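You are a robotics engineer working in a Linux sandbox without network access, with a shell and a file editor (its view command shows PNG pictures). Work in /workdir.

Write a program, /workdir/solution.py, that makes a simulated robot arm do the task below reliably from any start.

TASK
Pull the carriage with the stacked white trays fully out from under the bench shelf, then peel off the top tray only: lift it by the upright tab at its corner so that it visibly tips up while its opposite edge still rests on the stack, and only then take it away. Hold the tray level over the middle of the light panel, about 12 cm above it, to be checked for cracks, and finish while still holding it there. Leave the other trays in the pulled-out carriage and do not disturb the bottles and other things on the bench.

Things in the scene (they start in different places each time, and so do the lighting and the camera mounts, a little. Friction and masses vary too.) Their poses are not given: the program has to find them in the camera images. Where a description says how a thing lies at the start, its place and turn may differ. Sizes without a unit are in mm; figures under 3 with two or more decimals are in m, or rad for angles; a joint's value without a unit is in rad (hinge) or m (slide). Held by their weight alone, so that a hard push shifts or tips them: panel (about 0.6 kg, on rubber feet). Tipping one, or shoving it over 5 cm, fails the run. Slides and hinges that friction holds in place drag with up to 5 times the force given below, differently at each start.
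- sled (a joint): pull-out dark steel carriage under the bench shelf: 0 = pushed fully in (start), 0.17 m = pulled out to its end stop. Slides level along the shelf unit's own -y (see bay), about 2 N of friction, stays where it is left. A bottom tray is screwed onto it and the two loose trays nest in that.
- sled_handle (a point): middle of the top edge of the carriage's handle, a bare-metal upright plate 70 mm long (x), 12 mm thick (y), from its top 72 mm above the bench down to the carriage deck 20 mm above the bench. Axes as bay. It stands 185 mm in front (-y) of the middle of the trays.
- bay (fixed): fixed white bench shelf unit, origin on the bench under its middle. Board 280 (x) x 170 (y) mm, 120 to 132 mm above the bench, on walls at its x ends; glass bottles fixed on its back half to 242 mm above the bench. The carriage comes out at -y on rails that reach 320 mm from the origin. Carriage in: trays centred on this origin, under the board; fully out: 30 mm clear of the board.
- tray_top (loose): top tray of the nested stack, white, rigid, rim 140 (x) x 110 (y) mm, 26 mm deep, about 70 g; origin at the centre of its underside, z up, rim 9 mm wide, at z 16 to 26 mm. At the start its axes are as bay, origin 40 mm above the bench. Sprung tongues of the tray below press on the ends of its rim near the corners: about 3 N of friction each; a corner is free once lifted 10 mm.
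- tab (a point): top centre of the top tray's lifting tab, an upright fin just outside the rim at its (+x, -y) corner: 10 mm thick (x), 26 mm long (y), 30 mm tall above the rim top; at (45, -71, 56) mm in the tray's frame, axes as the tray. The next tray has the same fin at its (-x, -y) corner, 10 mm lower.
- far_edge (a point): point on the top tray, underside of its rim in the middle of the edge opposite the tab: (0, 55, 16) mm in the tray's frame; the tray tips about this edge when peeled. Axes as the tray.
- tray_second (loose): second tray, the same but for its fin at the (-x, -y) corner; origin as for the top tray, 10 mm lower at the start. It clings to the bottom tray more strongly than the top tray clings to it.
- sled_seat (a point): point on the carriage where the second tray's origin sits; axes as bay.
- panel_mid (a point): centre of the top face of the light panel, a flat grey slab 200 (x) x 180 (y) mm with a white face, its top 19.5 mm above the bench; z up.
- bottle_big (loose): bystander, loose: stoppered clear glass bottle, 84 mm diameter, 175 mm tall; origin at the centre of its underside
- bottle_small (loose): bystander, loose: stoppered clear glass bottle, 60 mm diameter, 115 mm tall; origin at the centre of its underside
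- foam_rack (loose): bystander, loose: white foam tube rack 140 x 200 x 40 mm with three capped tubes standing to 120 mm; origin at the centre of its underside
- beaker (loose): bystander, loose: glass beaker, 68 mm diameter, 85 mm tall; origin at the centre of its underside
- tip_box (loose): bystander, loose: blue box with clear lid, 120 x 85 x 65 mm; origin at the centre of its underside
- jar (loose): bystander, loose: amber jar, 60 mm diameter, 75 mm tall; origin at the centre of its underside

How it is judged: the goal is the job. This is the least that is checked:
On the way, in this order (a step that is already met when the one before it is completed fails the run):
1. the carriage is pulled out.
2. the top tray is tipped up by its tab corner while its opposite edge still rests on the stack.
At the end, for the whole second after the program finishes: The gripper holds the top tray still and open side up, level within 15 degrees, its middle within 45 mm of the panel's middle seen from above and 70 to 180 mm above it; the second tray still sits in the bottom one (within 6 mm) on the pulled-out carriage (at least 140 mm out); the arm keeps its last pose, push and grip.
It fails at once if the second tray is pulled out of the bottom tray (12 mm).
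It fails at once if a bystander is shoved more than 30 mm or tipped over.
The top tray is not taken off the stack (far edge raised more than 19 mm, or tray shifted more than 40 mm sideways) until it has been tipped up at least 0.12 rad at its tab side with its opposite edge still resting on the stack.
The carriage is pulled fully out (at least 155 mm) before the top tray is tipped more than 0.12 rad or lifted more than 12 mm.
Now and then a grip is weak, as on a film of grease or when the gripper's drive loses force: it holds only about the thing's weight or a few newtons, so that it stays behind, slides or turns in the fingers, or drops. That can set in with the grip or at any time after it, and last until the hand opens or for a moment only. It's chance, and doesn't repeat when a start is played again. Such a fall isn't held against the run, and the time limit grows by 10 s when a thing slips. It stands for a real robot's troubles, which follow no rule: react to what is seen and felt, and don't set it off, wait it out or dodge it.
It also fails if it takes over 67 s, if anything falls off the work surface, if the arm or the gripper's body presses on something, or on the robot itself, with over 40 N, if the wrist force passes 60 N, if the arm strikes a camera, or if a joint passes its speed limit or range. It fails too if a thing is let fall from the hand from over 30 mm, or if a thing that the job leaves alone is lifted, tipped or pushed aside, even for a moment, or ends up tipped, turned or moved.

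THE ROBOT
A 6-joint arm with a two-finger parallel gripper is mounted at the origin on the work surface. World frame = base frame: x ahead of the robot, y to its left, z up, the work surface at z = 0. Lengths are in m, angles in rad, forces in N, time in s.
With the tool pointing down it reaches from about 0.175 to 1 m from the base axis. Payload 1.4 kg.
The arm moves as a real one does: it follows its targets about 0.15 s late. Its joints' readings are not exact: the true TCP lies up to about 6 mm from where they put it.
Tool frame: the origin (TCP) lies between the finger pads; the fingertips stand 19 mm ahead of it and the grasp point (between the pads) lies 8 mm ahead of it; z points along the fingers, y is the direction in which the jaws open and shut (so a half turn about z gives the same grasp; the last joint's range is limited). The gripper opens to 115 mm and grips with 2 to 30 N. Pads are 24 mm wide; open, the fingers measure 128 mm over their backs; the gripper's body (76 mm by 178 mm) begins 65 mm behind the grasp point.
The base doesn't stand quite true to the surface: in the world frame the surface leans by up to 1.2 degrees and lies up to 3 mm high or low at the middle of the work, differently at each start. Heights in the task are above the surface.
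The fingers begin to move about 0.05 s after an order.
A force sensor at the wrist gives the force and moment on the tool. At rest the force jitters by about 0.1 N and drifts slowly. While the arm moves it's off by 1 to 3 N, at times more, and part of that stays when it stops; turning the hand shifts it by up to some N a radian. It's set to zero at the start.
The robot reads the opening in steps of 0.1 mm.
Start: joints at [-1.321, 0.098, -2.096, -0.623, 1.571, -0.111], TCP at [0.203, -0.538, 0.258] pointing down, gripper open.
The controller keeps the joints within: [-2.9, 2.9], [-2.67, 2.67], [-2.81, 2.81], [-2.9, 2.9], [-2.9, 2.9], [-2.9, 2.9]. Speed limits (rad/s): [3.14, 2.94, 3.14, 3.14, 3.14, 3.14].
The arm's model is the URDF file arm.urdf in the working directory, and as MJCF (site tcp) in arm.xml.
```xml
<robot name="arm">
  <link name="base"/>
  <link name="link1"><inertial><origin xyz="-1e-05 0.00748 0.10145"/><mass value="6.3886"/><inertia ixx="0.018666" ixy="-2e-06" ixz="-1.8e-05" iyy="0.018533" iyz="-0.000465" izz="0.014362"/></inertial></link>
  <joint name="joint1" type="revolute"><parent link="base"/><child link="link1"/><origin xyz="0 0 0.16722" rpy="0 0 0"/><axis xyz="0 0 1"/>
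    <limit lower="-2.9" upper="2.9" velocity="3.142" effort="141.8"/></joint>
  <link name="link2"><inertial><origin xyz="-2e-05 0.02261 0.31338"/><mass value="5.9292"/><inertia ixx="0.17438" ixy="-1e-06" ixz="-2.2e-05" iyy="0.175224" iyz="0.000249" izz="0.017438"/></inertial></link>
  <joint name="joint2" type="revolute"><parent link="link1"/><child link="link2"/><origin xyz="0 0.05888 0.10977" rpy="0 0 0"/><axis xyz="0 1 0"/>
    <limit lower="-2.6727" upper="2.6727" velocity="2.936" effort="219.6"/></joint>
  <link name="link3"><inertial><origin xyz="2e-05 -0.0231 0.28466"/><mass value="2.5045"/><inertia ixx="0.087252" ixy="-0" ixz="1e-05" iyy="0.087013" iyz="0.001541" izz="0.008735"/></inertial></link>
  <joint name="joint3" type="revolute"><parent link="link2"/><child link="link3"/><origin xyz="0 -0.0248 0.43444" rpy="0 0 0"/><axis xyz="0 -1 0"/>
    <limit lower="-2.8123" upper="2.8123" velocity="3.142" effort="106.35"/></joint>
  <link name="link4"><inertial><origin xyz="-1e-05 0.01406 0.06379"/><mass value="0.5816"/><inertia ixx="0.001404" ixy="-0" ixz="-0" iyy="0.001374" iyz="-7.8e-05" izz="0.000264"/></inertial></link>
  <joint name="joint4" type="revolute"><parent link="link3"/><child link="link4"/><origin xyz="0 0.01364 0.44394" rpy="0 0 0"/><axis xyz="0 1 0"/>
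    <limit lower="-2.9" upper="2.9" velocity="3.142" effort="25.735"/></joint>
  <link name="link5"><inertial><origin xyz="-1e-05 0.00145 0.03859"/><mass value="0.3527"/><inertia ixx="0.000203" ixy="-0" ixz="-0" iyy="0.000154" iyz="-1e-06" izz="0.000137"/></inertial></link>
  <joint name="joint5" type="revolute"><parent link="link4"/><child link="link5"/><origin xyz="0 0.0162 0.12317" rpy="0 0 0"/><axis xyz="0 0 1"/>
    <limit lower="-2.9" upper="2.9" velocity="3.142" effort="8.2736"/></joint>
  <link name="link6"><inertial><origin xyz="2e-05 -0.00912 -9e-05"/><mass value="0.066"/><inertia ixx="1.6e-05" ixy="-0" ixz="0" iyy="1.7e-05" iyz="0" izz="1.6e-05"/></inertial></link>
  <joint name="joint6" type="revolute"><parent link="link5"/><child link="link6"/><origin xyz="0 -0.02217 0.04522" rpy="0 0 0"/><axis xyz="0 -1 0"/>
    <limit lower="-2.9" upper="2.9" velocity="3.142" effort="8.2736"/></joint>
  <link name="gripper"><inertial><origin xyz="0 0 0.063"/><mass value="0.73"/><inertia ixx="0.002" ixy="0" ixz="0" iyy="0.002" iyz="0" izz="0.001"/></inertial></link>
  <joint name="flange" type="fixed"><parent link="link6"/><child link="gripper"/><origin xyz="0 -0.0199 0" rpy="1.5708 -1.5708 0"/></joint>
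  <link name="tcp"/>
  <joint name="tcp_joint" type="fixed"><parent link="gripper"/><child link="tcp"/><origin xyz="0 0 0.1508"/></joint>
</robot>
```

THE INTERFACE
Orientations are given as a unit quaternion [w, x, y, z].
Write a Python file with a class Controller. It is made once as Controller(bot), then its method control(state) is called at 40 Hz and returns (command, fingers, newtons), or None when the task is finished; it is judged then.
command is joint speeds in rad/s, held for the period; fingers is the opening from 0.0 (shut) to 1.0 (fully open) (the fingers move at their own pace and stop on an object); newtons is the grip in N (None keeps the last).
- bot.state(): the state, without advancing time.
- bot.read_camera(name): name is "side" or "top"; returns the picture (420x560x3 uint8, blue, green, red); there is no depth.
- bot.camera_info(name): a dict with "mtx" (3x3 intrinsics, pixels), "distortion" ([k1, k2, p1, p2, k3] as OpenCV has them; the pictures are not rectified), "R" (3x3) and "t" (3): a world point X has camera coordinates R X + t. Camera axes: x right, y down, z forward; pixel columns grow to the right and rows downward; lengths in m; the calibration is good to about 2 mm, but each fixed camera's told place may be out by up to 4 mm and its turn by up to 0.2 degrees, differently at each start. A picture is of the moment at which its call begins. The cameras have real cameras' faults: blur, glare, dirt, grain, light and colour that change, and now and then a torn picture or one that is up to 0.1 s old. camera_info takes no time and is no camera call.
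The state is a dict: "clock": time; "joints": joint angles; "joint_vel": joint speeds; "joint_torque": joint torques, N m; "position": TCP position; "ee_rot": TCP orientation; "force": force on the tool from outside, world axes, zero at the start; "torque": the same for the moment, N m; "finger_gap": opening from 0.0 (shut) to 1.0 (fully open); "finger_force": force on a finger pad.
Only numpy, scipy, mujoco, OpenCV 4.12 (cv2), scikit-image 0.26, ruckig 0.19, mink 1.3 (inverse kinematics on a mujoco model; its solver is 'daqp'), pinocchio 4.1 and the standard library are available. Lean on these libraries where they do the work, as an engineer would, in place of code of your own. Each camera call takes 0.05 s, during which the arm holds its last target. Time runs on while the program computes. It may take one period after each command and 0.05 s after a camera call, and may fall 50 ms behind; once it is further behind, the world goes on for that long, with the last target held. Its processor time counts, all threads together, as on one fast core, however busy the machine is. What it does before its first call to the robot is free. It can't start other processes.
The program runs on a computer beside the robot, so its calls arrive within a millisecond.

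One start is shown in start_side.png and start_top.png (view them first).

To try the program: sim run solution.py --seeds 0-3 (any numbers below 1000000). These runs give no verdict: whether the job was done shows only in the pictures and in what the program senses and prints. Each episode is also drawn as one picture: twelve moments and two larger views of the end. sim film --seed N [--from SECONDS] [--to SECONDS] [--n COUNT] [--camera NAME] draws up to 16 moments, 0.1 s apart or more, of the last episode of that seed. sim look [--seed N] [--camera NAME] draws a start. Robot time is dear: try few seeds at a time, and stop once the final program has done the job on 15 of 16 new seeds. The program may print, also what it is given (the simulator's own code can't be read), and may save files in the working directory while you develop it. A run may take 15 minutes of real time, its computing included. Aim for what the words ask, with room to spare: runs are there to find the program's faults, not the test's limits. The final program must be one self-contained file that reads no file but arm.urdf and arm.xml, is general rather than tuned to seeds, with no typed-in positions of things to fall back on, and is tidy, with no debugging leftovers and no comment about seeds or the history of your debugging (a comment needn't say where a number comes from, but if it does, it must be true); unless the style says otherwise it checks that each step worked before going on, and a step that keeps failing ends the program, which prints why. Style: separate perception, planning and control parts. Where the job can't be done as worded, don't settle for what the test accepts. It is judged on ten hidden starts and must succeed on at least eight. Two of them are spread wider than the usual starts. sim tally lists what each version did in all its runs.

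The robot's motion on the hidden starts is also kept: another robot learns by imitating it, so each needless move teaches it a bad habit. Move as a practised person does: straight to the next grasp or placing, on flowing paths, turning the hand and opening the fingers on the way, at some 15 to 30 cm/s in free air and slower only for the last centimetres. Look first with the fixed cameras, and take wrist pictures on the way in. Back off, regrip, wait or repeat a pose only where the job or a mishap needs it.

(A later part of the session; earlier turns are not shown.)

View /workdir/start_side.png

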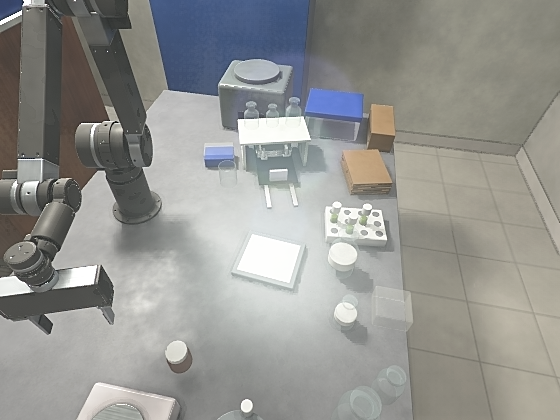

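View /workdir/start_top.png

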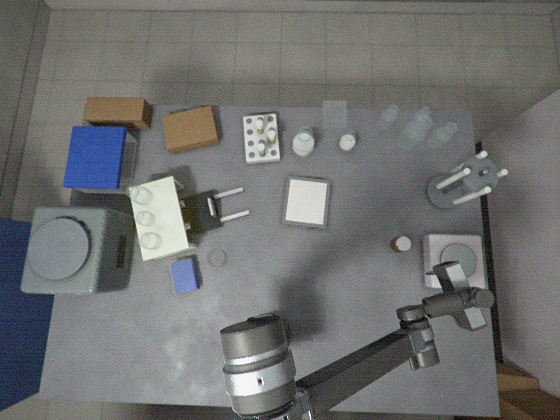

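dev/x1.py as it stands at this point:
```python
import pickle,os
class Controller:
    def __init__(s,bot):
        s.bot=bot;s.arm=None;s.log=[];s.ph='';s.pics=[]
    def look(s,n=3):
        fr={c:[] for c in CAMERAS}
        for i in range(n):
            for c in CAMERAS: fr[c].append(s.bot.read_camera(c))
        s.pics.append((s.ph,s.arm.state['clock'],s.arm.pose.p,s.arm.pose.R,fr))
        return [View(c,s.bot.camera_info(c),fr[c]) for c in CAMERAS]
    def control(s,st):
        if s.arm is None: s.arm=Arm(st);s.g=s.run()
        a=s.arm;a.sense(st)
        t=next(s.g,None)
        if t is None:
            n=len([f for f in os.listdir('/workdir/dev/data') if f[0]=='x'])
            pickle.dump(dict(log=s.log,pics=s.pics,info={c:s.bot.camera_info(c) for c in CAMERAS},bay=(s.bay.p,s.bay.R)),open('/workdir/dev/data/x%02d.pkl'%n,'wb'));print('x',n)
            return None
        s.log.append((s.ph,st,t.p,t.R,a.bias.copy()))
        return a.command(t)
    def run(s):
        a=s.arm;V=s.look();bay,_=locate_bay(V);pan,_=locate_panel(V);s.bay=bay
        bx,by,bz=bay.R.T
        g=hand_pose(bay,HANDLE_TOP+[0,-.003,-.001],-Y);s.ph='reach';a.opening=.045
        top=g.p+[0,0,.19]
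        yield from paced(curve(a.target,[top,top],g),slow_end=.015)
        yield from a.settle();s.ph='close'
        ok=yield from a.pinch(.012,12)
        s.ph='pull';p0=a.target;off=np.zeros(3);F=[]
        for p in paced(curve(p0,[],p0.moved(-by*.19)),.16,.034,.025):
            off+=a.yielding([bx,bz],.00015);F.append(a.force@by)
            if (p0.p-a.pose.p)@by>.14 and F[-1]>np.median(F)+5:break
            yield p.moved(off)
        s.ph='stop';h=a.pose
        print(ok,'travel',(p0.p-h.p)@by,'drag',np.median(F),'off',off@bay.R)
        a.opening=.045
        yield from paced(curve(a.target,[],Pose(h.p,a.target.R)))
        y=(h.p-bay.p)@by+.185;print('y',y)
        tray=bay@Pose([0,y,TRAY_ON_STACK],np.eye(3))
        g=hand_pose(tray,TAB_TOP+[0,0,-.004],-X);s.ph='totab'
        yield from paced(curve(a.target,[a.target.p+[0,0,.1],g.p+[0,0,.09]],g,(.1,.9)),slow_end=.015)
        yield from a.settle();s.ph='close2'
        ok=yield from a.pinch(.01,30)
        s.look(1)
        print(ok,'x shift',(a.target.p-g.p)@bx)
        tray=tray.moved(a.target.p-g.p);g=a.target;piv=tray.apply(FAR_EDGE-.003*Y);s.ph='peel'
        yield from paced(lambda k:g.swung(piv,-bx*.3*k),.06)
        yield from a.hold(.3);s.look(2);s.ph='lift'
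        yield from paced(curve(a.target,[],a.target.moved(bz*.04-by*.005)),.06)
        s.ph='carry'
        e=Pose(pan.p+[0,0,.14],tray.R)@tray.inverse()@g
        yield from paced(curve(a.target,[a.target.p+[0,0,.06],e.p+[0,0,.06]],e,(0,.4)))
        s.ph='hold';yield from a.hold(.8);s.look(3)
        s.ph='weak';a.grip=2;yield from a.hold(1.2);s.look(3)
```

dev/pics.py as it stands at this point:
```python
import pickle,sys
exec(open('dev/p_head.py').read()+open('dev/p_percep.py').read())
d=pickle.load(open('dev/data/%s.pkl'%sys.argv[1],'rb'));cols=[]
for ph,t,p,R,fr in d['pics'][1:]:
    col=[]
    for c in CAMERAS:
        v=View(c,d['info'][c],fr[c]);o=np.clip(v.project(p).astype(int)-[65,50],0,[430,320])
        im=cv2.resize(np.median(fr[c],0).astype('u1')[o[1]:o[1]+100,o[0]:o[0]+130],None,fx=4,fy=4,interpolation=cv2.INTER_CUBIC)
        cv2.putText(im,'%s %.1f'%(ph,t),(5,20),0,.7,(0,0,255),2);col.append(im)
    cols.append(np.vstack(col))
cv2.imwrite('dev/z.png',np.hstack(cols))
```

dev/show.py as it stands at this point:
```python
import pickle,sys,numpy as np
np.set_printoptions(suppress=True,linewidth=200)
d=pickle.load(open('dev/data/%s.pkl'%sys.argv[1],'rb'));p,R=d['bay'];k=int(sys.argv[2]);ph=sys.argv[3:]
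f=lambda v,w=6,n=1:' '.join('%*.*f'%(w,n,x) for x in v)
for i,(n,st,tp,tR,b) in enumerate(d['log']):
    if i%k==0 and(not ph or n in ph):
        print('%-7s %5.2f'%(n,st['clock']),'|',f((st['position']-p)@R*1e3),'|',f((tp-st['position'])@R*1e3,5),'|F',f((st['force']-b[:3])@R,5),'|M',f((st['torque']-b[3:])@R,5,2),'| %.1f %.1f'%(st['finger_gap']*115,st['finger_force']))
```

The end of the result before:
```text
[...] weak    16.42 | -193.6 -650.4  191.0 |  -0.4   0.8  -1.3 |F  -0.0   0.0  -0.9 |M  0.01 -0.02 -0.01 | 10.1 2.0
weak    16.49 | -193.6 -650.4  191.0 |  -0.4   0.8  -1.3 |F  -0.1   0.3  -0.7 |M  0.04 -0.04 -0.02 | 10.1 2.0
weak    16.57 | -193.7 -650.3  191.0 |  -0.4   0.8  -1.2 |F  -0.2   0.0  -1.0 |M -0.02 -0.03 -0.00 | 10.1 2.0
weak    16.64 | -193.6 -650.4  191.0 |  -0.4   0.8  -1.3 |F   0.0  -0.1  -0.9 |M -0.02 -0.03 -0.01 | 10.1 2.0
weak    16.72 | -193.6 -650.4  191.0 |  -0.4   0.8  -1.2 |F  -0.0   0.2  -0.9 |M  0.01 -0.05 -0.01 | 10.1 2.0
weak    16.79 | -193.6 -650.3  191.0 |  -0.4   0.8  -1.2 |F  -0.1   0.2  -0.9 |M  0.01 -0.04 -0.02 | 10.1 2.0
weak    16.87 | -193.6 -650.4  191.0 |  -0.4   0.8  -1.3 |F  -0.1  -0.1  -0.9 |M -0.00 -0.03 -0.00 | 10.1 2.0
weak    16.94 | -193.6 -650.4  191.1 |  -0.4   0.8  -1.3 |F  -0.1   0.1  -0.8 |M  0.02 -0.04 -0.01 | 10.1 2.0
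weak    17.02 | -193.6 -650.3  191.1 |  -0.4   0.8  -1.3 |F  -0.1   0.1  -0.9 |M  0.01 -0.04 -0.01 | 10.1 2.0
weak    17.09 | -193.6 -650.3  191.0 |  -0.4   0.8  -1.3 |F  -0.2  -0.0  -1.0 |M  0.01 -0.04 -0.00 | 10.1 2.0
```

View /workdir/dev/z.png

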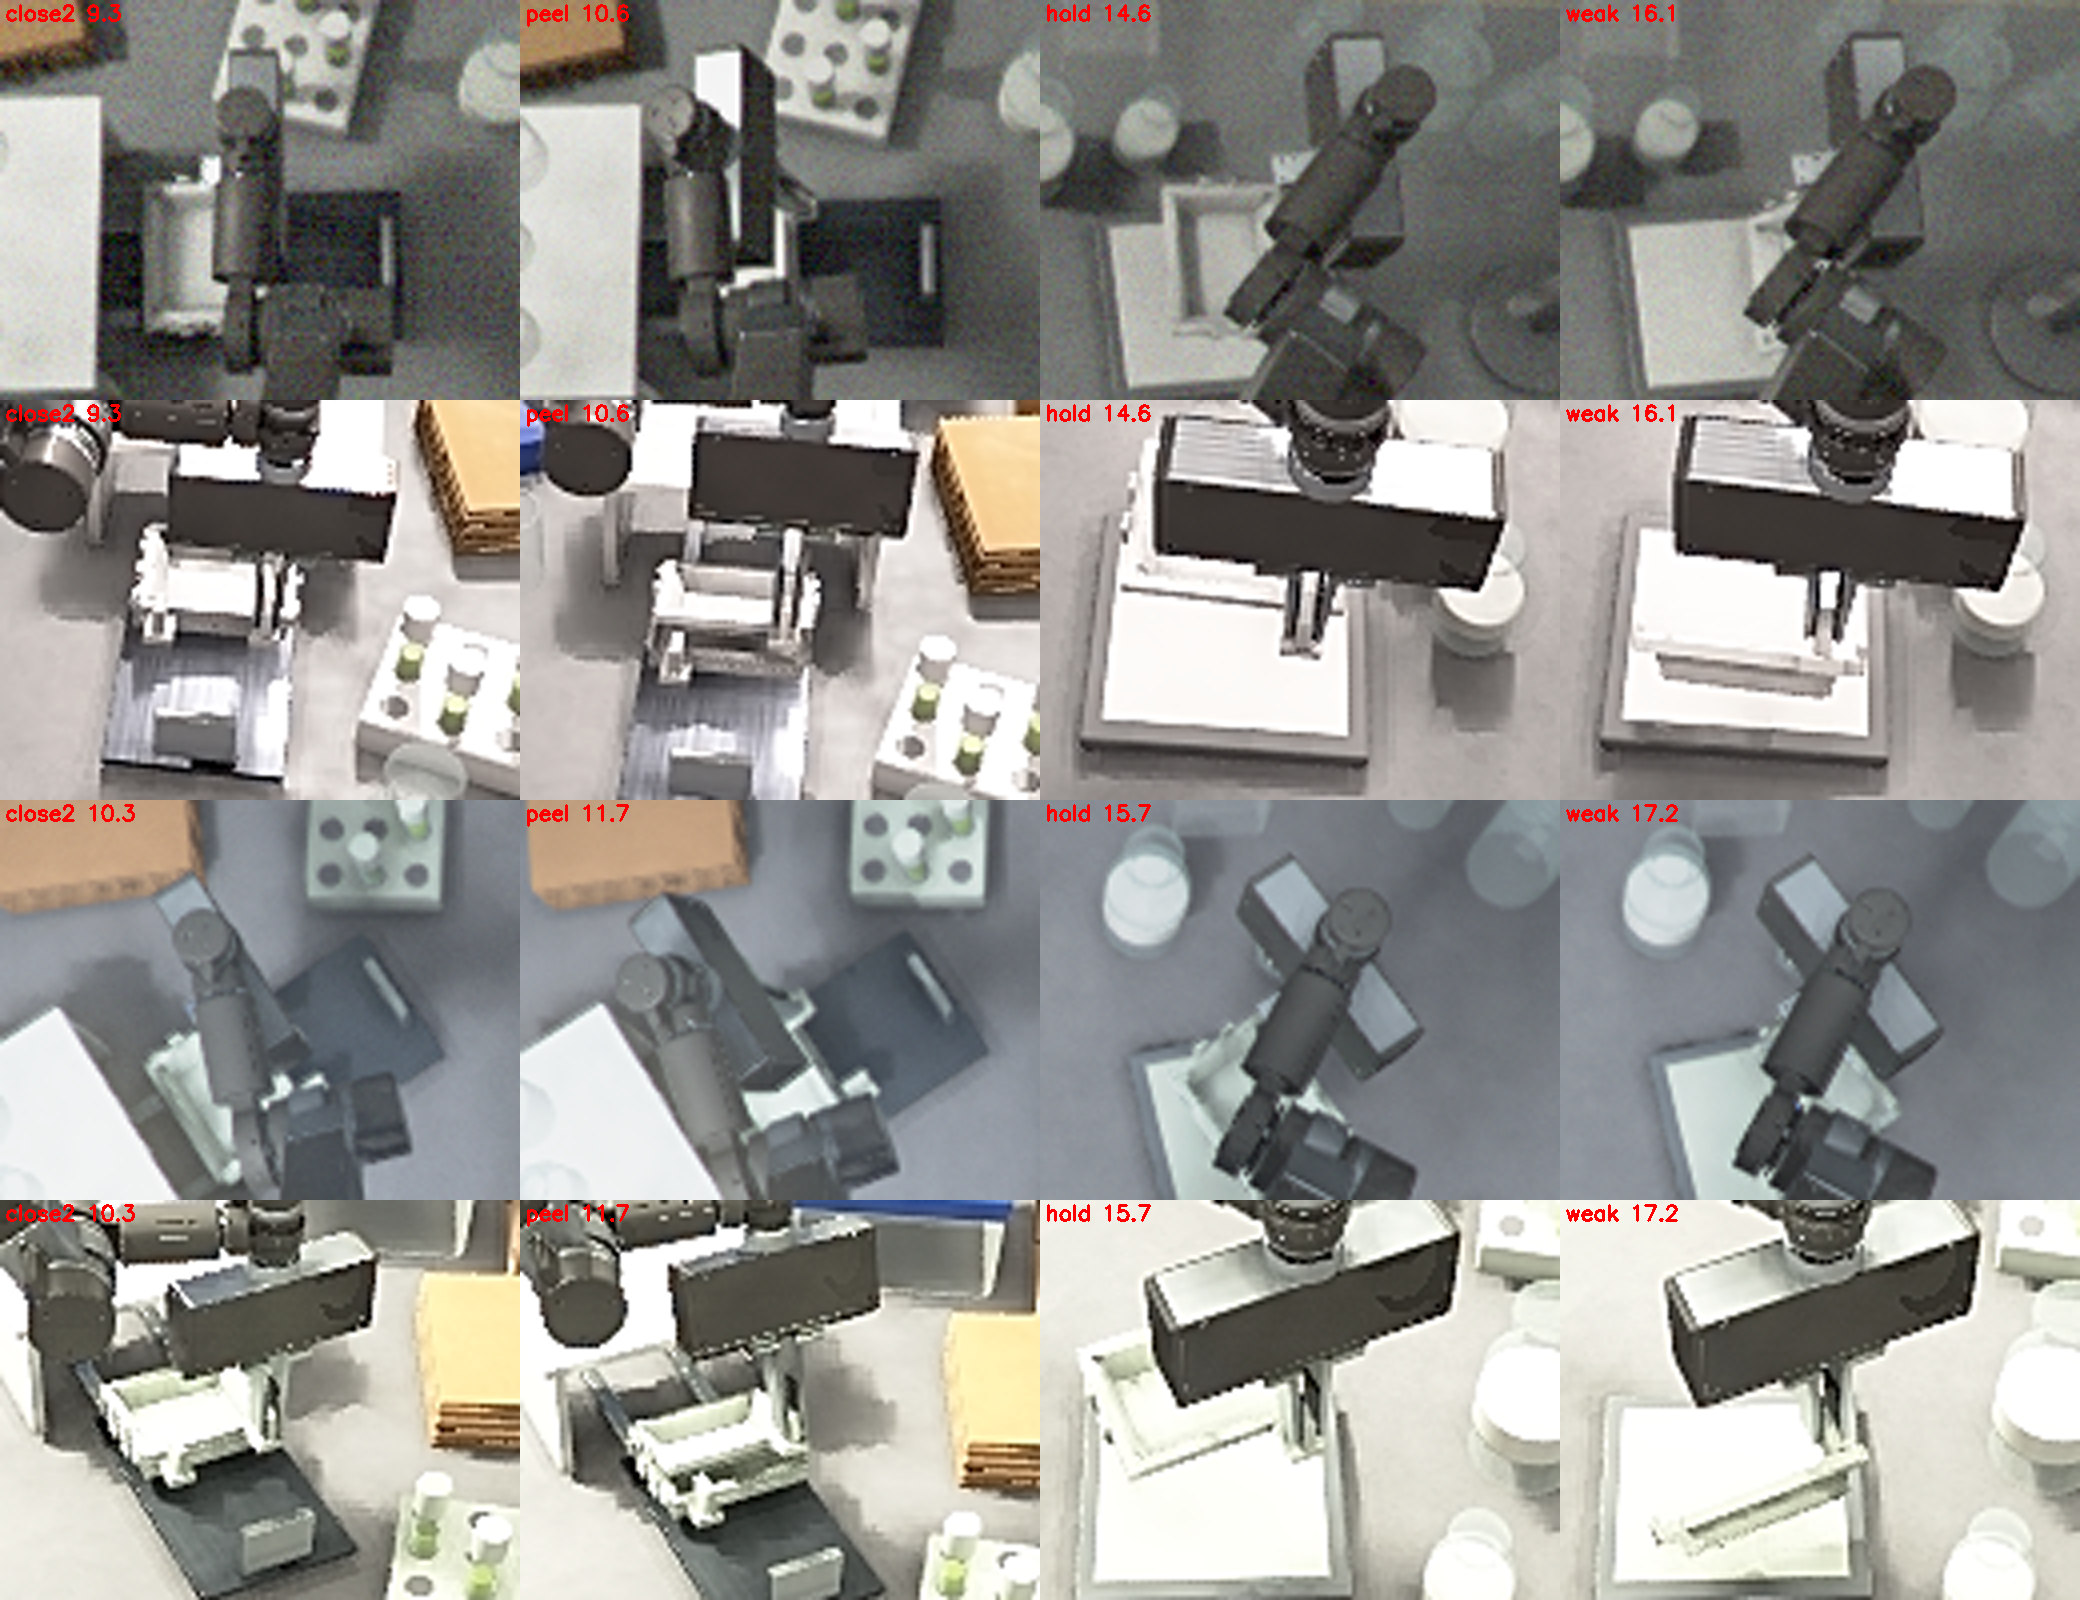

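```bash
cd /workdir; python3 - <<'E'
p='dev/x1.py';s=open(p).read()
s=s[:s.index("        yield from a.settle();s.ph='close2'")]+'''        yield from a.settle();s.ph='close2'
        ok=yield from a.pinch(.01,30)
        tray=tray.moved(a.target.p-g.p);g=a.target;piv=tray.apply(FAR_EDGE-.002*Y);s.ph='peel'
        yield from paced(lambda k:g.swung(piv,-bx*.33*k),.06)
        yield from a.hold(.2);s.look(1);s.ph='carry'
        G=tray.inverse()@g
        T=Pose(pan.p+[0,0,.14],tray.R);e=T@G
        up=a.target.p+[0,0,.17]
        yield from paced(curve(a.target,[up,up,e.p+[0,0,.08]],e,(0.05,.35)))
        s.ph='hold';yield from a.hold(.8);s.look(2)
        s.ph='weak';a.grip=2;yield from a.hold(.2);a.grip=30;yield from a.hold(.8);s.look(2)
        s.ph='lay'
        T=Pose(pan.p+[0,0,PANEL_TOP],tray.R);end=T@G
        c=T.apply(np.array([.045,.04,0]))
        st=Pose(c+[0,0,.158]-by*.015,end.R)
        yield from paced(curve(a.target,[],st),.15)
        a.grip=3
        yield from paced(curve(st,[st.p-bz*.025,st.p-bz*.03-by*.06,end.p+bz*.035],end),.12,.01,.04)
        yield from a.settle();s.look(1);a.opening=.045;yield from a.hold(.4)
        def aside(p):
            az=np.arctan2(p[1],p[0])+.6
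            L=Pose([.3*np.cos(az),.3*np.sin(az),.3],a.target.R)
            yield from paced(curve(a.target,[np.r_[a.target.p[:2],.28]],L))
            yield from a.settle();s.ph='free';s.look(3)
        yield from aside(T.p)
        s.ph='again';up=end.p+[0,0,.2]
        yield from paced(curve(a.target,[up,up],end),slow_end=.015);yield from a.settle()
        print((yield from a.pinch(.01,30)))
        e=Pose(pan.p+[0,0,.14],tray.R)@G
        yield from paced(curve(a.target,[],e));s.ph='hold';yield from a.hold(.8);s.look(2)
        mid=(T.p+tray.apply(np.array([0,-.2,0])))/2;mid[2]=.04;mid[0]=min(mid[0],.5)
        e=Pose(mid,Rotation.from_rotvec([0,0,np.random.uniform(-1,1)]).as_matrix()@tray.R)@G
        yield from paced(curve(a.target,[e.p+[0,0,.15]],e.moved([0,0,-.012])));yield from a.settle();a.opening=.045;yield from a.hold(.4)
        yield from aside(mid)
'''
s=s.replace("bay=(s.bay.p,s.bay.R))","bay=(s.bay.p,s.bay.R),pan=(s.pan.p,s.pan.R))").replace("s.bay=bay","s.bay=bay;s.pan=pan")
open(p,'w').write(s)
E
cat dev/p_head.py dev/p_percep.py dev/p_plan.py dev/p_ctrl.py dev/x1.py > dev/exp.py; sim run dev/exp.py --seeds 11-12; sed -i 's/fx=4,fy=4/fx=2.5,fy=2.5/; s/v.project(p)/v.project(p if ph!="free" else last)/; s/^    col=\[\]/    col=[];k=[l for l in d["log"] if l[1]["clock"]<t];last=min(k[-110:],key=lambda l:l[2][2])[2]/' dev/pics.py;  python3 dev/pics.py x03; cp dev/z.png dev/z1.png; python3 dev/pics.py x04; python3 -c "
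import cv2,numpy as np;cv2.imwrite('dev/z.png',np.vstack([cv2.imread('dev/z1.png'),cv2.imread('dev/z.png')]))"; python3 dev/show.py x03 4 lay
```

View /workdir/dev/z.png

```text
seed 11: ran (33.39 s, 0.22 s of it while the program computed)
  peaks (forces smoothed over 0.04 s; joint_speed as a share of its limit): {'wrist_N': 25.38, 'joint_speed': 0.76}
  printed:
    True travel 0.1624441188185226 drag 5.653200848511746 off [-1.19605609e-04 -1.51938285e-20  5.42386879e-04]
    y -0.16299285949856313
    True
    x 4
seed 12: ran (34.68 s, 0.33 s of it while the program computed)
  peaks (forces smoothed over 0.04 s; joint_speed as a share of its limit): {'wrist_N': 18.83, 'joint_speed': 0.76}
  printed:
    True travel 0.17014726556328105 drag 7.222956190047359 off [-9.93167454e-04 -7.57393232e-21  1.94349911e-03]
    y -0.16561652737248478
    True
    x 3
seed 11 drawn, picture: /workdir/pics/film_21_11.png
seed 12 drawn, picture: /workdir/pics/film_21_12.png
2 run
lay     16.57 |   -5.7 -814.5  196.5 |  -0.6   2.6  -1.5 |F  -0.1  -0.0  -0.4 |M -0.03 -0.03  0.02 | 9.8 30.0
lay     16.67 |   -5.8 -814.2  196.2 |  -0.5  10.9  -2.5 |F  -0.0  -0.2  -0.3 |M -0.07 -0.03  0.02 | 9.8 30.0
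lay     16.77 |   -6.0 -809.6  194.7 |  -0.3  20.6  -3.2 |F  -0.2  -0.7  -0.2 |M -0.07 -0.03  0.01 | 9.8 30.0
lay     16.87 |   -6.1 -798.3  192.7 |  -0.2  24.1  -3.5 |F  -0.1  -0.3   0.4 |M -0.06 -0.03  0.01 | 9.8 30.0
lay     16.97 |   -6.2 -783.5  191.0 |  -0.1  24.1  -3.9 |F  -0.5  -0.0   0.1 |M -0.03 -0.03 -0.01 | 9.8 30.0
lay     17.07 |   -5.9 -768.5  189.4 |  -0.4  24.0  -4.6 |F  -0.3  -0.8  -0.1 |M -0.02 -0.03  0.00 | 9.8 30.0
lay     17.17 |   -5.5 -753.8  187.5 |  -0.8  23.8  -4.9 |F  -0.1   0.1  -0.9 |M -0.02 -0.02 -0.00 | 9.8 30.0
lay     17.27 |   -5.4 -739.2  185.3 |  -0.9  18.7  -4.1 |F   0.2  -0.1  -0.9 |M -0.01 -0.02  0.00 | 9.8 30.0
lay     17.37 |   -5.6 -726.9  183.2 |  -0.6   9.0  -2.4 |F   0.0   0.7  -0.7 |M  0.01 -0.04 -0.00 | 9.8 30.0
lay     17.47 |   -5.6 -720.4  182.2 |  -0.6   2.1  -4.9 |F  -0.6   0.3  -0.3 |M  0.03 -0.00 -0.01 | 9.9 3.0
lay     17.57 |   -4.9 -719.5  181.8 |  -1.3  -4.2 -12.9 |F   0.1   0.3  -0.0 |M  0.01 -0.04 -0.02 | 9.9 3.0
lay     17.67 |   -4.3 -721.8  177.2 |  -1.9 -11.5 -15.7 |F  -0.3   0.2  -0.0 |M -0.02 -0.04  0.02 | 9.9 3.0
lay     17.77 |   -5.5 -727.9  167.3 |  -0.7 -15.6 -12.0 |F  -1.3  -0.3  -0.8 |M -0.02  0.01  0.01 | 9.9 3.0
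lay     17.87 |   -6.0 -737.5  158.9 |  -0.3 -16.4  -9.6 |F  -0.6   0.2  -0.6 |M  0.01 -0.05 -0.00 | 9.9 3.0
lay     17.97 |   -5.7 -748.3  153.0 |  -0.6 -15.8 -10.0 |F   0.7  -0.2   0.5 |M -0.07 -0.04  0.01 | 9.9 3.0
lay     18.07 |   -5.5 -758.9  147.6 |  -0.8 -15.2 -11.3 |F  -0.6   0.0  -0.3 |M -0.04 -0.01  0.02 | 9.9 3.0
lay     18.17 |   -5.5 -768.9  141.6 |  -0.9 -14.6 -12.7 |F   0.4  -0.3  -0.4 |M -0.01 -0.06 -0.01 | 9.9 3.0
lay     18.27 |   -5.5 -778.6  134.7 |  -0.9 -13.7 -14.0 |F   0.5  -0.1  -0.6 |M -0.07 -0.01  0.02 | 9.9 3.0
lay     18.37 |   -5.5 -787.7  127.0 |  -0.9 -12.4 -15.3 |F   0.5   0.5  -0.5 |M  0.00 -0.04  0.00 | 9.9 3.0
lay     18.47 |   -5.6 -796.0  118.4 |  -0.9 -10.6 -16.8 |F   0.1   0.2  -0.3 |M -0.07 -0.03  0.01 | 9.9 3.0
lay     18.57 |   -5.6 -803.3  108.9 |  -1.0  -8.0 -18.0 |F  -0.7  -0.5   0.4 |M -0.03 -0.01  0.02 | 9.9 3.0
lay     18.67 |   -5.6 -809.1   98.6 |  -1.0  -4.0 -14.3 |F  -0.1  -0.4   0.2 |M -0.01 -0.05  0.00 | 9.9 3.0
lay     18.77 |   -5.9 -812.3   88.9 |  -0.6  -1.4  -8.6 |F  -0.1  -0.2   0.5 |M -0.02 -0.04  0.01 | 9.9 3.0
lay     18.87 |   -6.2 -813.5   83.1 |  -0.4  -0.5  -6.8 |F  -0.1  -0.1   0.4 |M -0.01 -0.02  0.01 | 9.9 3.0
lay     18.97 |   -5.9 -814.2   80.0 |  -0.7   0.2  -5.2 |F  -0.0   0.0   0.7 |M -0.01  0.00  0.03 | 9.9 3.0
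lay     19.07 |   -5.4 -814.9   77.9 |  -1.1   0.9  -3.1 |F  -0.4  -0.8   2.5 |M -0.10  0.04  0.02 | 9.9 3.0
lay     19.17 |   -5.3 -815.1   77.0 |  -1.2   1.1  -2.2 |F  -0.2  -0.6   2.4 |M -0.12 -0.01  0.02 | 9.9 3.0
lay     19.27 |   -5.3 -815.2   76.9 |  -1.2   1.1  -2.2 |F  -0.2  -0.6   2.5 |M -0.08 -0.01  0.01 | 9.9 3.0
lay     19.37 |   -5.4 -815.2   76.9 |  -1.2   1.2  -2.1 |F  -0.1  -0.7   2.9 |M -0.15 -0.01  0.01 | 9.9 3.0
lay     19.47 |   -5.4 -815.1   76.7 |  -1.2   1.1  -1.9 |F   0.3  -0.6   2.6 |M -0.12 -0.06  0.01 | 9.9 3.0
lay     19.67 |   -5.6 -814.9   76.0 |  -1.0   0.8  -1.2 |F   0.1  -0.1   0.3 |M -0.01 -0.00  0.01 | 13.4 0.0
lay     19.77 |   -5.8 -814.6   75.6 |  -0.7   0.6  -0.8 |F   0.1  -0.1   0.1 |M -0.00  0.01  0.01 | 27.2 0.0
lay     19.87 |   -5.9 -814.6   75.5 |  -0.7   0.6  -0.8 |F   0.1   0.1   0.3 |M -0.00 -0.01  0.00 | 41.3 0.0
lay     19.97 |   -5.9 -814.6   75.5 |  -0.7   0.6  -0.2 |F   0.0   0.1   0.4 |M -0.00 -0.00  0.01 | 44.5 0.0
lay     20.07 |   -6.0 -814.5   75.4 |  -0.6   0.6   4.9 |F   0.2   0.2   0.4 |M -0.01 -0.01  0.01 | 44.9 0.0
lay     20.17 |   -6.5 -814.0   76.3 |  -0.4   0.7  16.2 |F   0.1   0.0  -0.1 |M -0.00 -0.01 -0.00 | 45.0 0.0
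lay     20.27 |   -7.1 -813.5   83.7 |  -1.0   2.7  27.8 |F   0.9  -0.4   0.1 |M  0.00 -0.01 -0.00 | 45.0 0.0
lay     20.37 |   -7.7 -812.7   99.4 |  -3.5   8.4  37.1 |F  -0.2   0.1  -0.7 |M -0.03 -0.01  0.02 | 45.0 0.0
lay     20.47 |   -9.6 -809.3  121.2 |  -6.9  16.0  40.5 |F  -0.1  -0.5   0.4 |M -0.03 -0.01  0.01 | 45.0 0.0
lay     20.57 |  -13.1 -801.6  146.7 | -10.6  23.0  37.7 |F   0.5  -0.4   0.6 |M -0.02 -0.02 -0.00 | 45.0 0.0
lay     20.67 |  -18.8 -789.6  171.7 | -13.6  28.7  32.4 |F   0.1   0.1   0.3 |M -0.01 -0.02 -0.00 | 45.0 0.0
lay     20.77 |  -26.4 -773.8  193.8 | -15.8  32.9  27.4 |F   0.1  -1.1   0.9 |M -0.01 -0.01  0.00 | 45.0 0.0
lay     20.87 |  -35.4 -755.1  212.6 | -17.3  35.8  22.9 |F   0.2   0.0   0.3 |M -0.00  0.00  0.01 | 45.0 0.0
lay     20.97 |  -45.5 -734.5  228.7 | -18.3  37.7  19.2 |F   0.5   0.2   0.5 |M -0.00 -0.00 -0.00 | 45.0 0.0
lay     21.07 |  -56.3 -712.5  242.3 | -18.9  39.0  15.9 |F  -0.0   0.3   1.3 |M -0.01  0.00  0.00 | 45.0 0.0
lay     21.17 |  -67.6 -689.5  253.8 | -19.4  39.9  13.2 |F  -1.1   0.3   1.0 |M -0.00 -0.00  0.00 | 45.0 0.0
lay     21.27 |  -79.2 -665.8  263.5 | -19.7  40.5  10.8 |F   0.1  -0.3   0.7 |M -0.00 -0.01  0.01 | 45.0 0.0
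lay     21.37 |  -91.0 -641.8  271.8 | -20.0  40.9   8.9 |F  -0.9   0.2   0.5 |M -0.01 -0.00 -0.00 | 45.0 0.0
lay     21.47 | -102.9 -617.3  278.7 | -20.2  41.1   7.2 |F   1.2  -0.1   0.5 |M -0.00  0.00  0.00 | 45.0 0.0
lay     21.57 | -115.0 -592.7  284.6 | -20.3  41.3   5.7 |F  -0.9  -0.9  -1.0 |M  0.01 -0.00 -0.01 | 45.0 0.0
lay     21.67 | -127.1 -567.8  289.5 | -20.4  41.4   4.4 |F  -0.0  -1.4   0.7 |M  0.01 -0.01  0.01 | 45.0 0.0
lay     21.77 | -139.3 -542.9  293.6 | -20.5  41.5   3.3 |F  -0.7  -0.5  -0.2 |M -0.00 -0.00 -0.00 | 45.0 0.0
lay     21.87 | -151.5 -517.9  297.0 | -20.1  40.5   2.2 |F   0.1  -0.3   0.7 |M  0.01  0.00 -0.00 | 45.0 0.0
lay     21.97 | -163.5 -493.3  299.8 | -17.2  34.3   0.8 |F   0.2   1.8   1.3 |M  0.01  0.01  0.01 | 45.0 0.0
lay     22.07 | -174.1 -471.8  302.0 | -12.6  25.1  -0.7 |F   0.4   0.3  -0.2 |M  0.03  0.01 -0.00 | 45.0 0.0
lay     22.17 | -182.0 -455.8  303.5 |  -7.5  14.8  -1.8 |F  -0.5   0.7   0.4 |M  0.04  0.02 -0.00 | 45.0 0.0
lay     22.27 | -186.8 -446.0  304.1 |  -3.1   5.8  -2.4 |F  -0.2   0.8   0.1 |M  0.04  0.02  0.00 | 45.0 0.0
lay     22.37 | -188.7 -442.0  303.7 |  -1.3   1.8  -2.1 |F  -0.4   0.3   0.2 |M  0.02  0.00  0.01 | 45.0 0.0
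```

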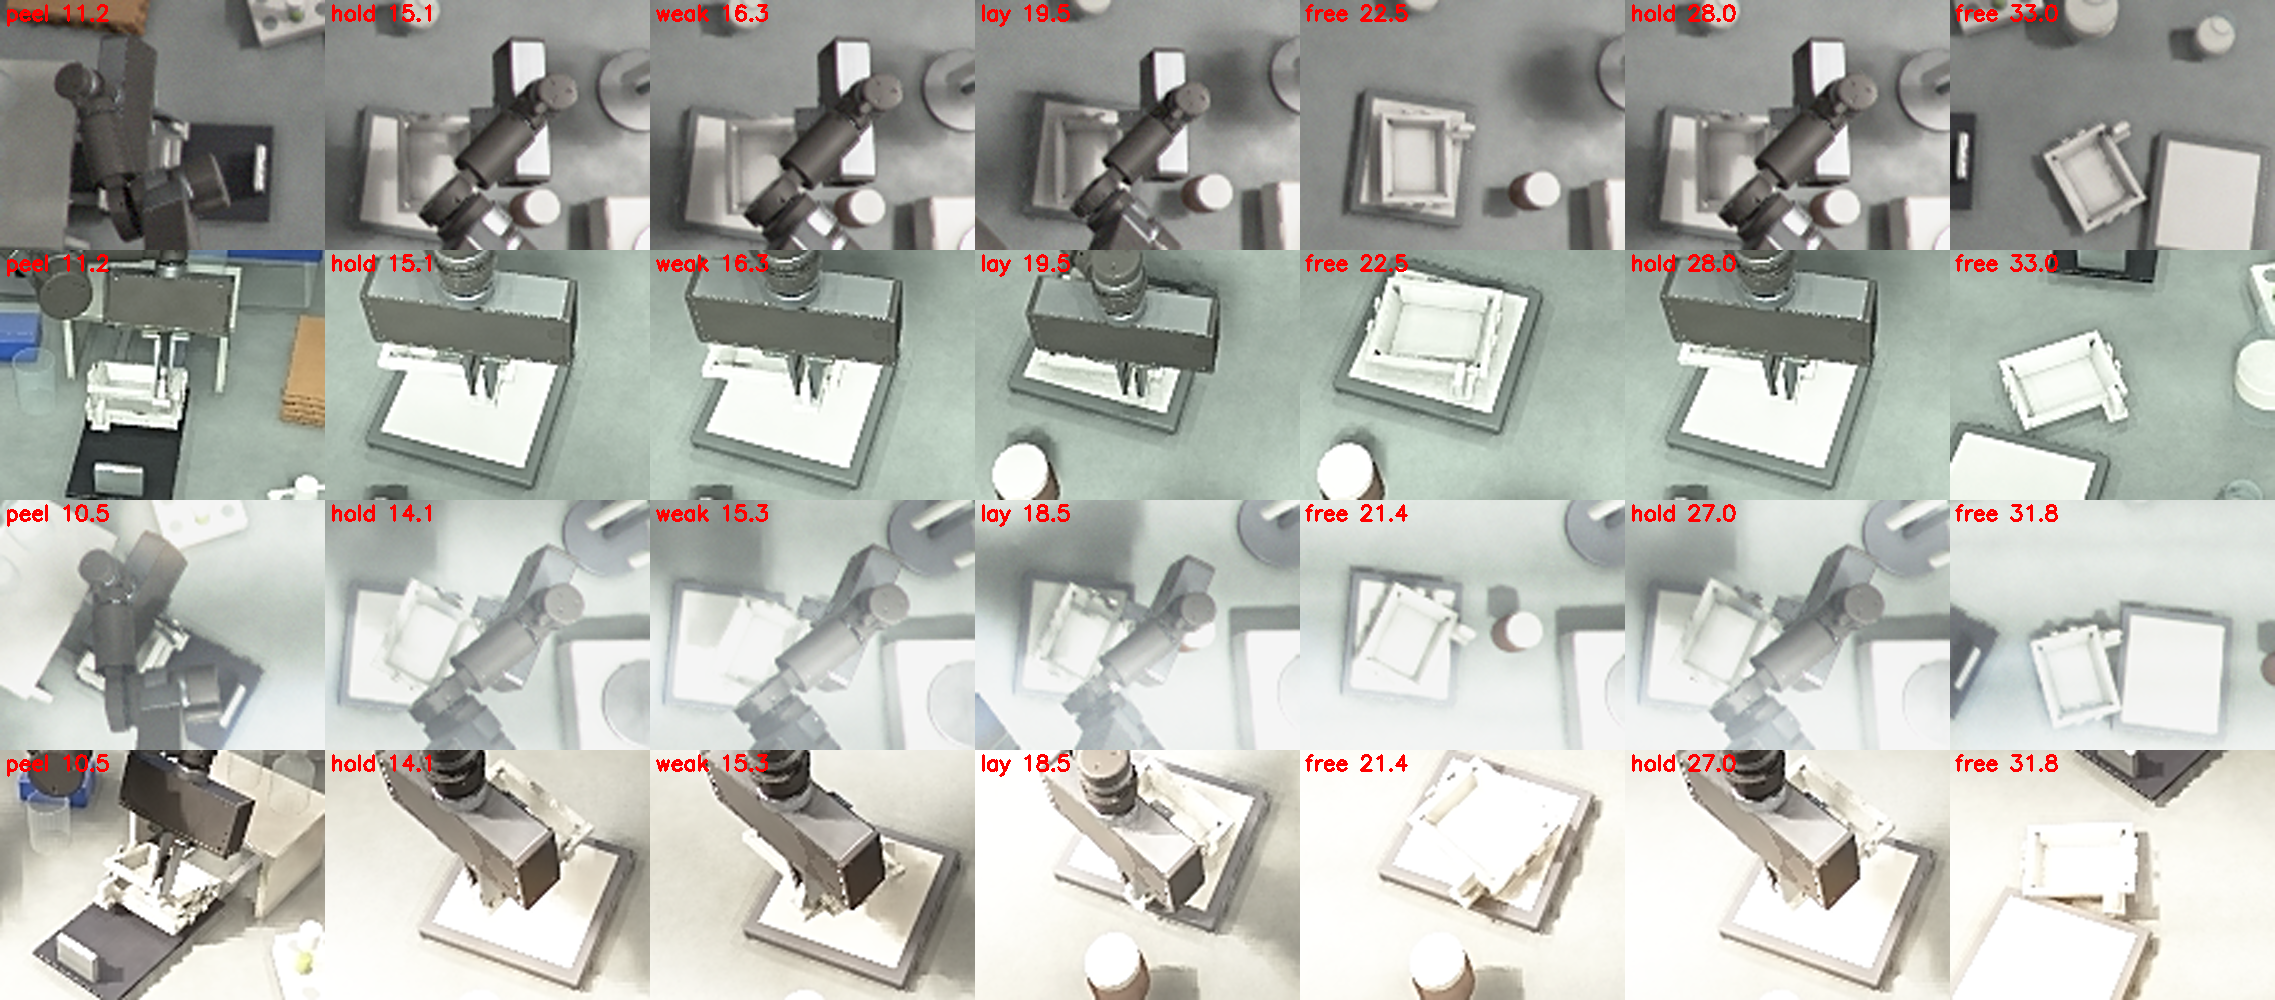

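```bash
cd /workdir; python3 dev/show.py x04 2 close stop| tail -22;  python3 dev/show.py x04 2 pull| tail -12; cat > dev/t2.py <<'E'
import pickle,sys
exec(open('dev/p_head.py').read()+open('dev/p_percep.py').read())
np.set_printoptions(suppress=True,precision=4)
G=Pose(TAB_TOP+[0,0,-.004],np.column_stack([np.cross(-X,-Z),-X,-Z]))
ims=[]
for n in('x03','x04'):
    d=pickle.load(open('dev/data/%s.pkl'%n,'rb'))
    for ph,t,p,R,fr in d['pics']:
        if ph!='free':continue
        k=[l for l in d["log"] if l[1]["clock"]<t];l=min(k[-130:],key=lambda l:l[2][2]);T=Pose(l[2],l[3])@G.inverse()
        v=View('top',d['info']['top'],fr['top'])
        xx,yy=np.meshgrid(np.arange(-.1,.1,.0004),np.arange(.1,-.1,-.0004))
        im=v.sample(v.project(T.apply(np.stack([xx,yy,0*xx+.026],-1))));ims.append(cv2.normalize(im,None,0,255,cv2.NORM_MINMAX).astype('u1'))
cv2.imwrite('dev/z.png',np.hstack(ims))
for n in range(1,5):
    d=pickle.load(open('dev/data/x%02d.pkl'%n,'rb'));R=d['bay'][1]
    def m(L): 
        z=np.mean([Rotation.from_quat(np.roll(l[1]['ee_rot'],-1)).as_matrix()[:,2] for l in L],0)
        return (np.mean([l[1]['torque'] for l in L],0)-.56*np.cross(z,-Z))@R
    L=d['log'];b=m([l for l in L if l[0]=='close2'][:8]);print(n,'bias',b,end=' ')
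    for i in range(1,len(L)):
        if L[i-1][0] in('hold','weak') and L[i][0]!=L[i-1][0]: print(L[i-1][0],m(L[i-16:i])-b,end=' ')
    print()
d=pickle.load(open('dev/data/g00.pkl','rb'));v=View('top',d['info']['top'],d['top'])
def back(v,px,z):
    u=cv2.undistortPoints(np.array([[px]],float),v.info['mtx'],v.info['distortion'])[0,0];r=v.info['R'].T@np.r_[u,1];return v.centre+r*(z-v.centre[2])/r[2]
print(back(v,(445,190),0),[back(v,(475,167),z) for z in(.2,.25,.3)])
E
python3 dev/t2.py
```

View /workdir/dev/z.png

```text
close    4.32 |    0.3 -187.2   72.5 |  -0.3  -0.8  -1.5 |F   0.3  -0.3   0.1 |M  0.01 -0.01  0.02 | 45.0 0.0
close    4.37 |    0.5 -187.0   72.6 |  -0.5  -1.0  -1.6 |F   0.3  -0.0   0.3 |M -0.01  0.01  0.01 | 43.8 0.0
close    4.42 |    0.7 -186.9   72.7 |  -0.7  -1.1  -1.7 |F   0.2  -0.0   0.4 |M  0.01 -0.00 -0.00 | 38.6 0.0
close    4.47 |    0.8 -186.9   72.8 |  -0.8  -1.1  -1.8 |F   0.1  -0.1   0.5 |M  0.01  0.01  0.01 | 31.6 0.0
close    4.52 |    0.8 -186.4   72.9 |  -0.8  -0.6  -1.9 |F   1.3   5.3  -4.3 |M  0.95 -0.22 -0.05 | 27.5 2.9
close    4.57 |    0.8 -186.2   72.8 |  -0.8   1.2  -1.8 |F  -1.5   5.7  -1.0 |M  1.05  0.29 -0.01 | 23.1 3.0
close    4.62 |    0.8 -185.8   72.8 |  -0.8   2.5  -1.8 |F  -3.7   5.5   1.1 |M  1.05  0.66 -0.00 | 17.0 3.0
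close    4.67 |    1.0 -185.5   72.8 |  -1.0   0.6  -1.8 |F  -3.4  -0.6   2.9 |M -0.08  0.61 -0.04 | 12.0 2.9
close    4.72 |    1.2 -185.4   72.5 |  -1.2   0.5  -1.5 |F  -3.2  -5.3   5.1 |M -0.97  0.57 -0.08 | 12.0 3.0
close    4.77 |    1.3 -185.3   72.3 |  -1.3   0.2  -1.3 |F  -3.4  -5.0   5.1 |M -0.93  0.59 -0.08 | 12.0 3.0
close    4.82 |    1.4 -185.3   72.2 |  -1.4   0.1  -1.2 |F  -2.6  -5.3   5.4 |M -0.97  0.48 -0.08 | 12.0 3.0
close    4.87 |    1.4 -185.2   72.2 |  -1.4  -0.1  -1.2 |F  -2.5  -5.2   5.4 |M -0.95  0.43 -0.07 | 12.0 3.0
close    4.92 |    1.4 -185.3   72.2 |  -1.4  -0.2  -1.2 |F  -2.5  -5.2   5.4 |M -0.95  0.42 -0.08 | 12.0 3.0
close    4.97 |    1.4 -185.3   72.2 |  -1.4  -0.3  -1.2 |F  -2.4  -5.0   5.5 |M -0.96  0.43 -0.07 | 12.0 3.0
close    5.02 |    1.4 -185.2   72.3 |  -1.4  -0.3  -1.3 |F  -2.7  -5.3   6.0 |M -0.96  0.50 -0.20 | 12.0 12.0
close    5.07 |    1.4 -185.2   72.3 |  -1.4  -0.3  -1.3 |F  -2.8  -5.0   6.0 |M -0.96  0.51 -0.21 | 12.0 12.0
stop     6.77 |    2.1 -348.0   73.0 |  -2.1  -6.0  -1.4 |F   8.8  18.0 -12.2 |M  3.11 -1.71 -0.19 | 12.0 12.0
stop     6.82 |    2.1 -348.1   73.0 |  -1.6  -4.3  -1.0 |F   8.7  23.8 -15.9 |M  4.11 -1.67 -0.20 | 12.0 12.0
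stop     6.87 |    2.2 -349.7   72.9 |  -0.7   0.1  -0.2 |F  -1.8   8.4   3.4 |M  1.51  0.37 -0.05 | 15.7 4.2
stop     6.92 |    2.0 -351.7   72.6 |  -0.0   3.6   0.3 |F   0.4  -0.5   0.6 |M -0.05  0.01  0.01 | 22.0 0.0
pull     6.17 |    2.0 -314.7   72.8 |  -2.1 -23.3  -1.5 |F  -2.2   5.8   5.2 |M  1.00  0.36 -0.20 | 12.0 12.0
pull     6.22 |    2.0 -322.1   72.8 |  -2.1 -18.7  -1.5 |F  -0.7   5.6   4.0 |M  0.95  0.08 -0.19 | 12.0 12.0
pull     6.27 |    2.0 -328.5   72.8 |  -2.1 -13.8  -1.5 |F   0.1   4.9   3.0 |M  0.88 -0.03 -0.18 | 12.0 12.0
pull     6.32 |    2.0 -333.5   72.9 |  -2.2 -10.0  -1.5 |F   0.6   4.6   2.2 |M  0.86 -0.12 -0.15 | 11.9 12.0
pull     6.37 |    2.0 -337.1   72.9 |  -2.2  -7.7  -1.5 |F  -0.1   4.5   4.0 |M  0.84 -0.00 -0.16 | 11.9 12.0
pull     6.42 |    2.0 -339.5   72.9 |  -2.2  -6.5  -1.5 |F  -0.9   5.3   5.0 |M  0.91  0.14 -0.16 | 11.9 12.0
pull     6.47 |    2.0 -341.3   72.9 |  -2.2  -6.0  -1.5 |F  -1.6   5.3   5.8 |M  0.92  0.22 -0.17 | 12.0 12.0
pull     6.52 |    2.1 -342.7   72.9 |  -2.2  -5.8  -1.4 |F  -1.5   5.5   6.1 |M  0.94  0.23 -0.18 | 12.0 12.0
pull     6.57 |    2.1 -344.0   72.9 |  -2.2  -5.8  -1.4 |F  -1.2   5.3   6.0 |M  0.94  0.18 -0.19 | 12.0 12.0
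pull     6.62 |    2.1 -345.3   72.9 |  -2.2  -5.7  -1.4 |F  -1.0   5.7   5.1 |M  0.96  0.10 -0.19 | 12.0 12.0
pull     6.67 |    2.1 -346.6   72.9 |  -2.2  -5.7  -1.4 |F  -0.4   5.5   4.4 |M  0.95  0.02 -0.20 | 12.0 12.0
pull     6.72 |    2.1 -347.8   72.9 |  -2.2  -5.7  -1.3 |F   0.5   5.6   3.4 |M  0.96 -0.05 -0.20 | 12.0 12.0
1 bias [0.0053 0.0061 0.0045] hold [-0.0522 -0.0353 -0.0038] 
2 bias [0.0022 0.0009 0.0034] hold [-0.045  -0.0331  0.0027] 
3 bias [-0.0085 -0.0058  0.006 ] hold [-0.0395 -0.029   0.0002] weak [-0.0351 -0.0333  0.001 ] 
4 bias [-0.0065  0.0111 -0.0082] hold [-0.038  -0.0287  0.0022] weak [-0.0231 -0.0316  0.0018] 
[ 0.5752 -0.73    0.    ] [array([ 0.6087, -0.7403,  0.2   ]), array([ 0.5929, -0.7092,  0.25  ]), array([ 0.5771, -0.678 ,  0.3   ])]
```

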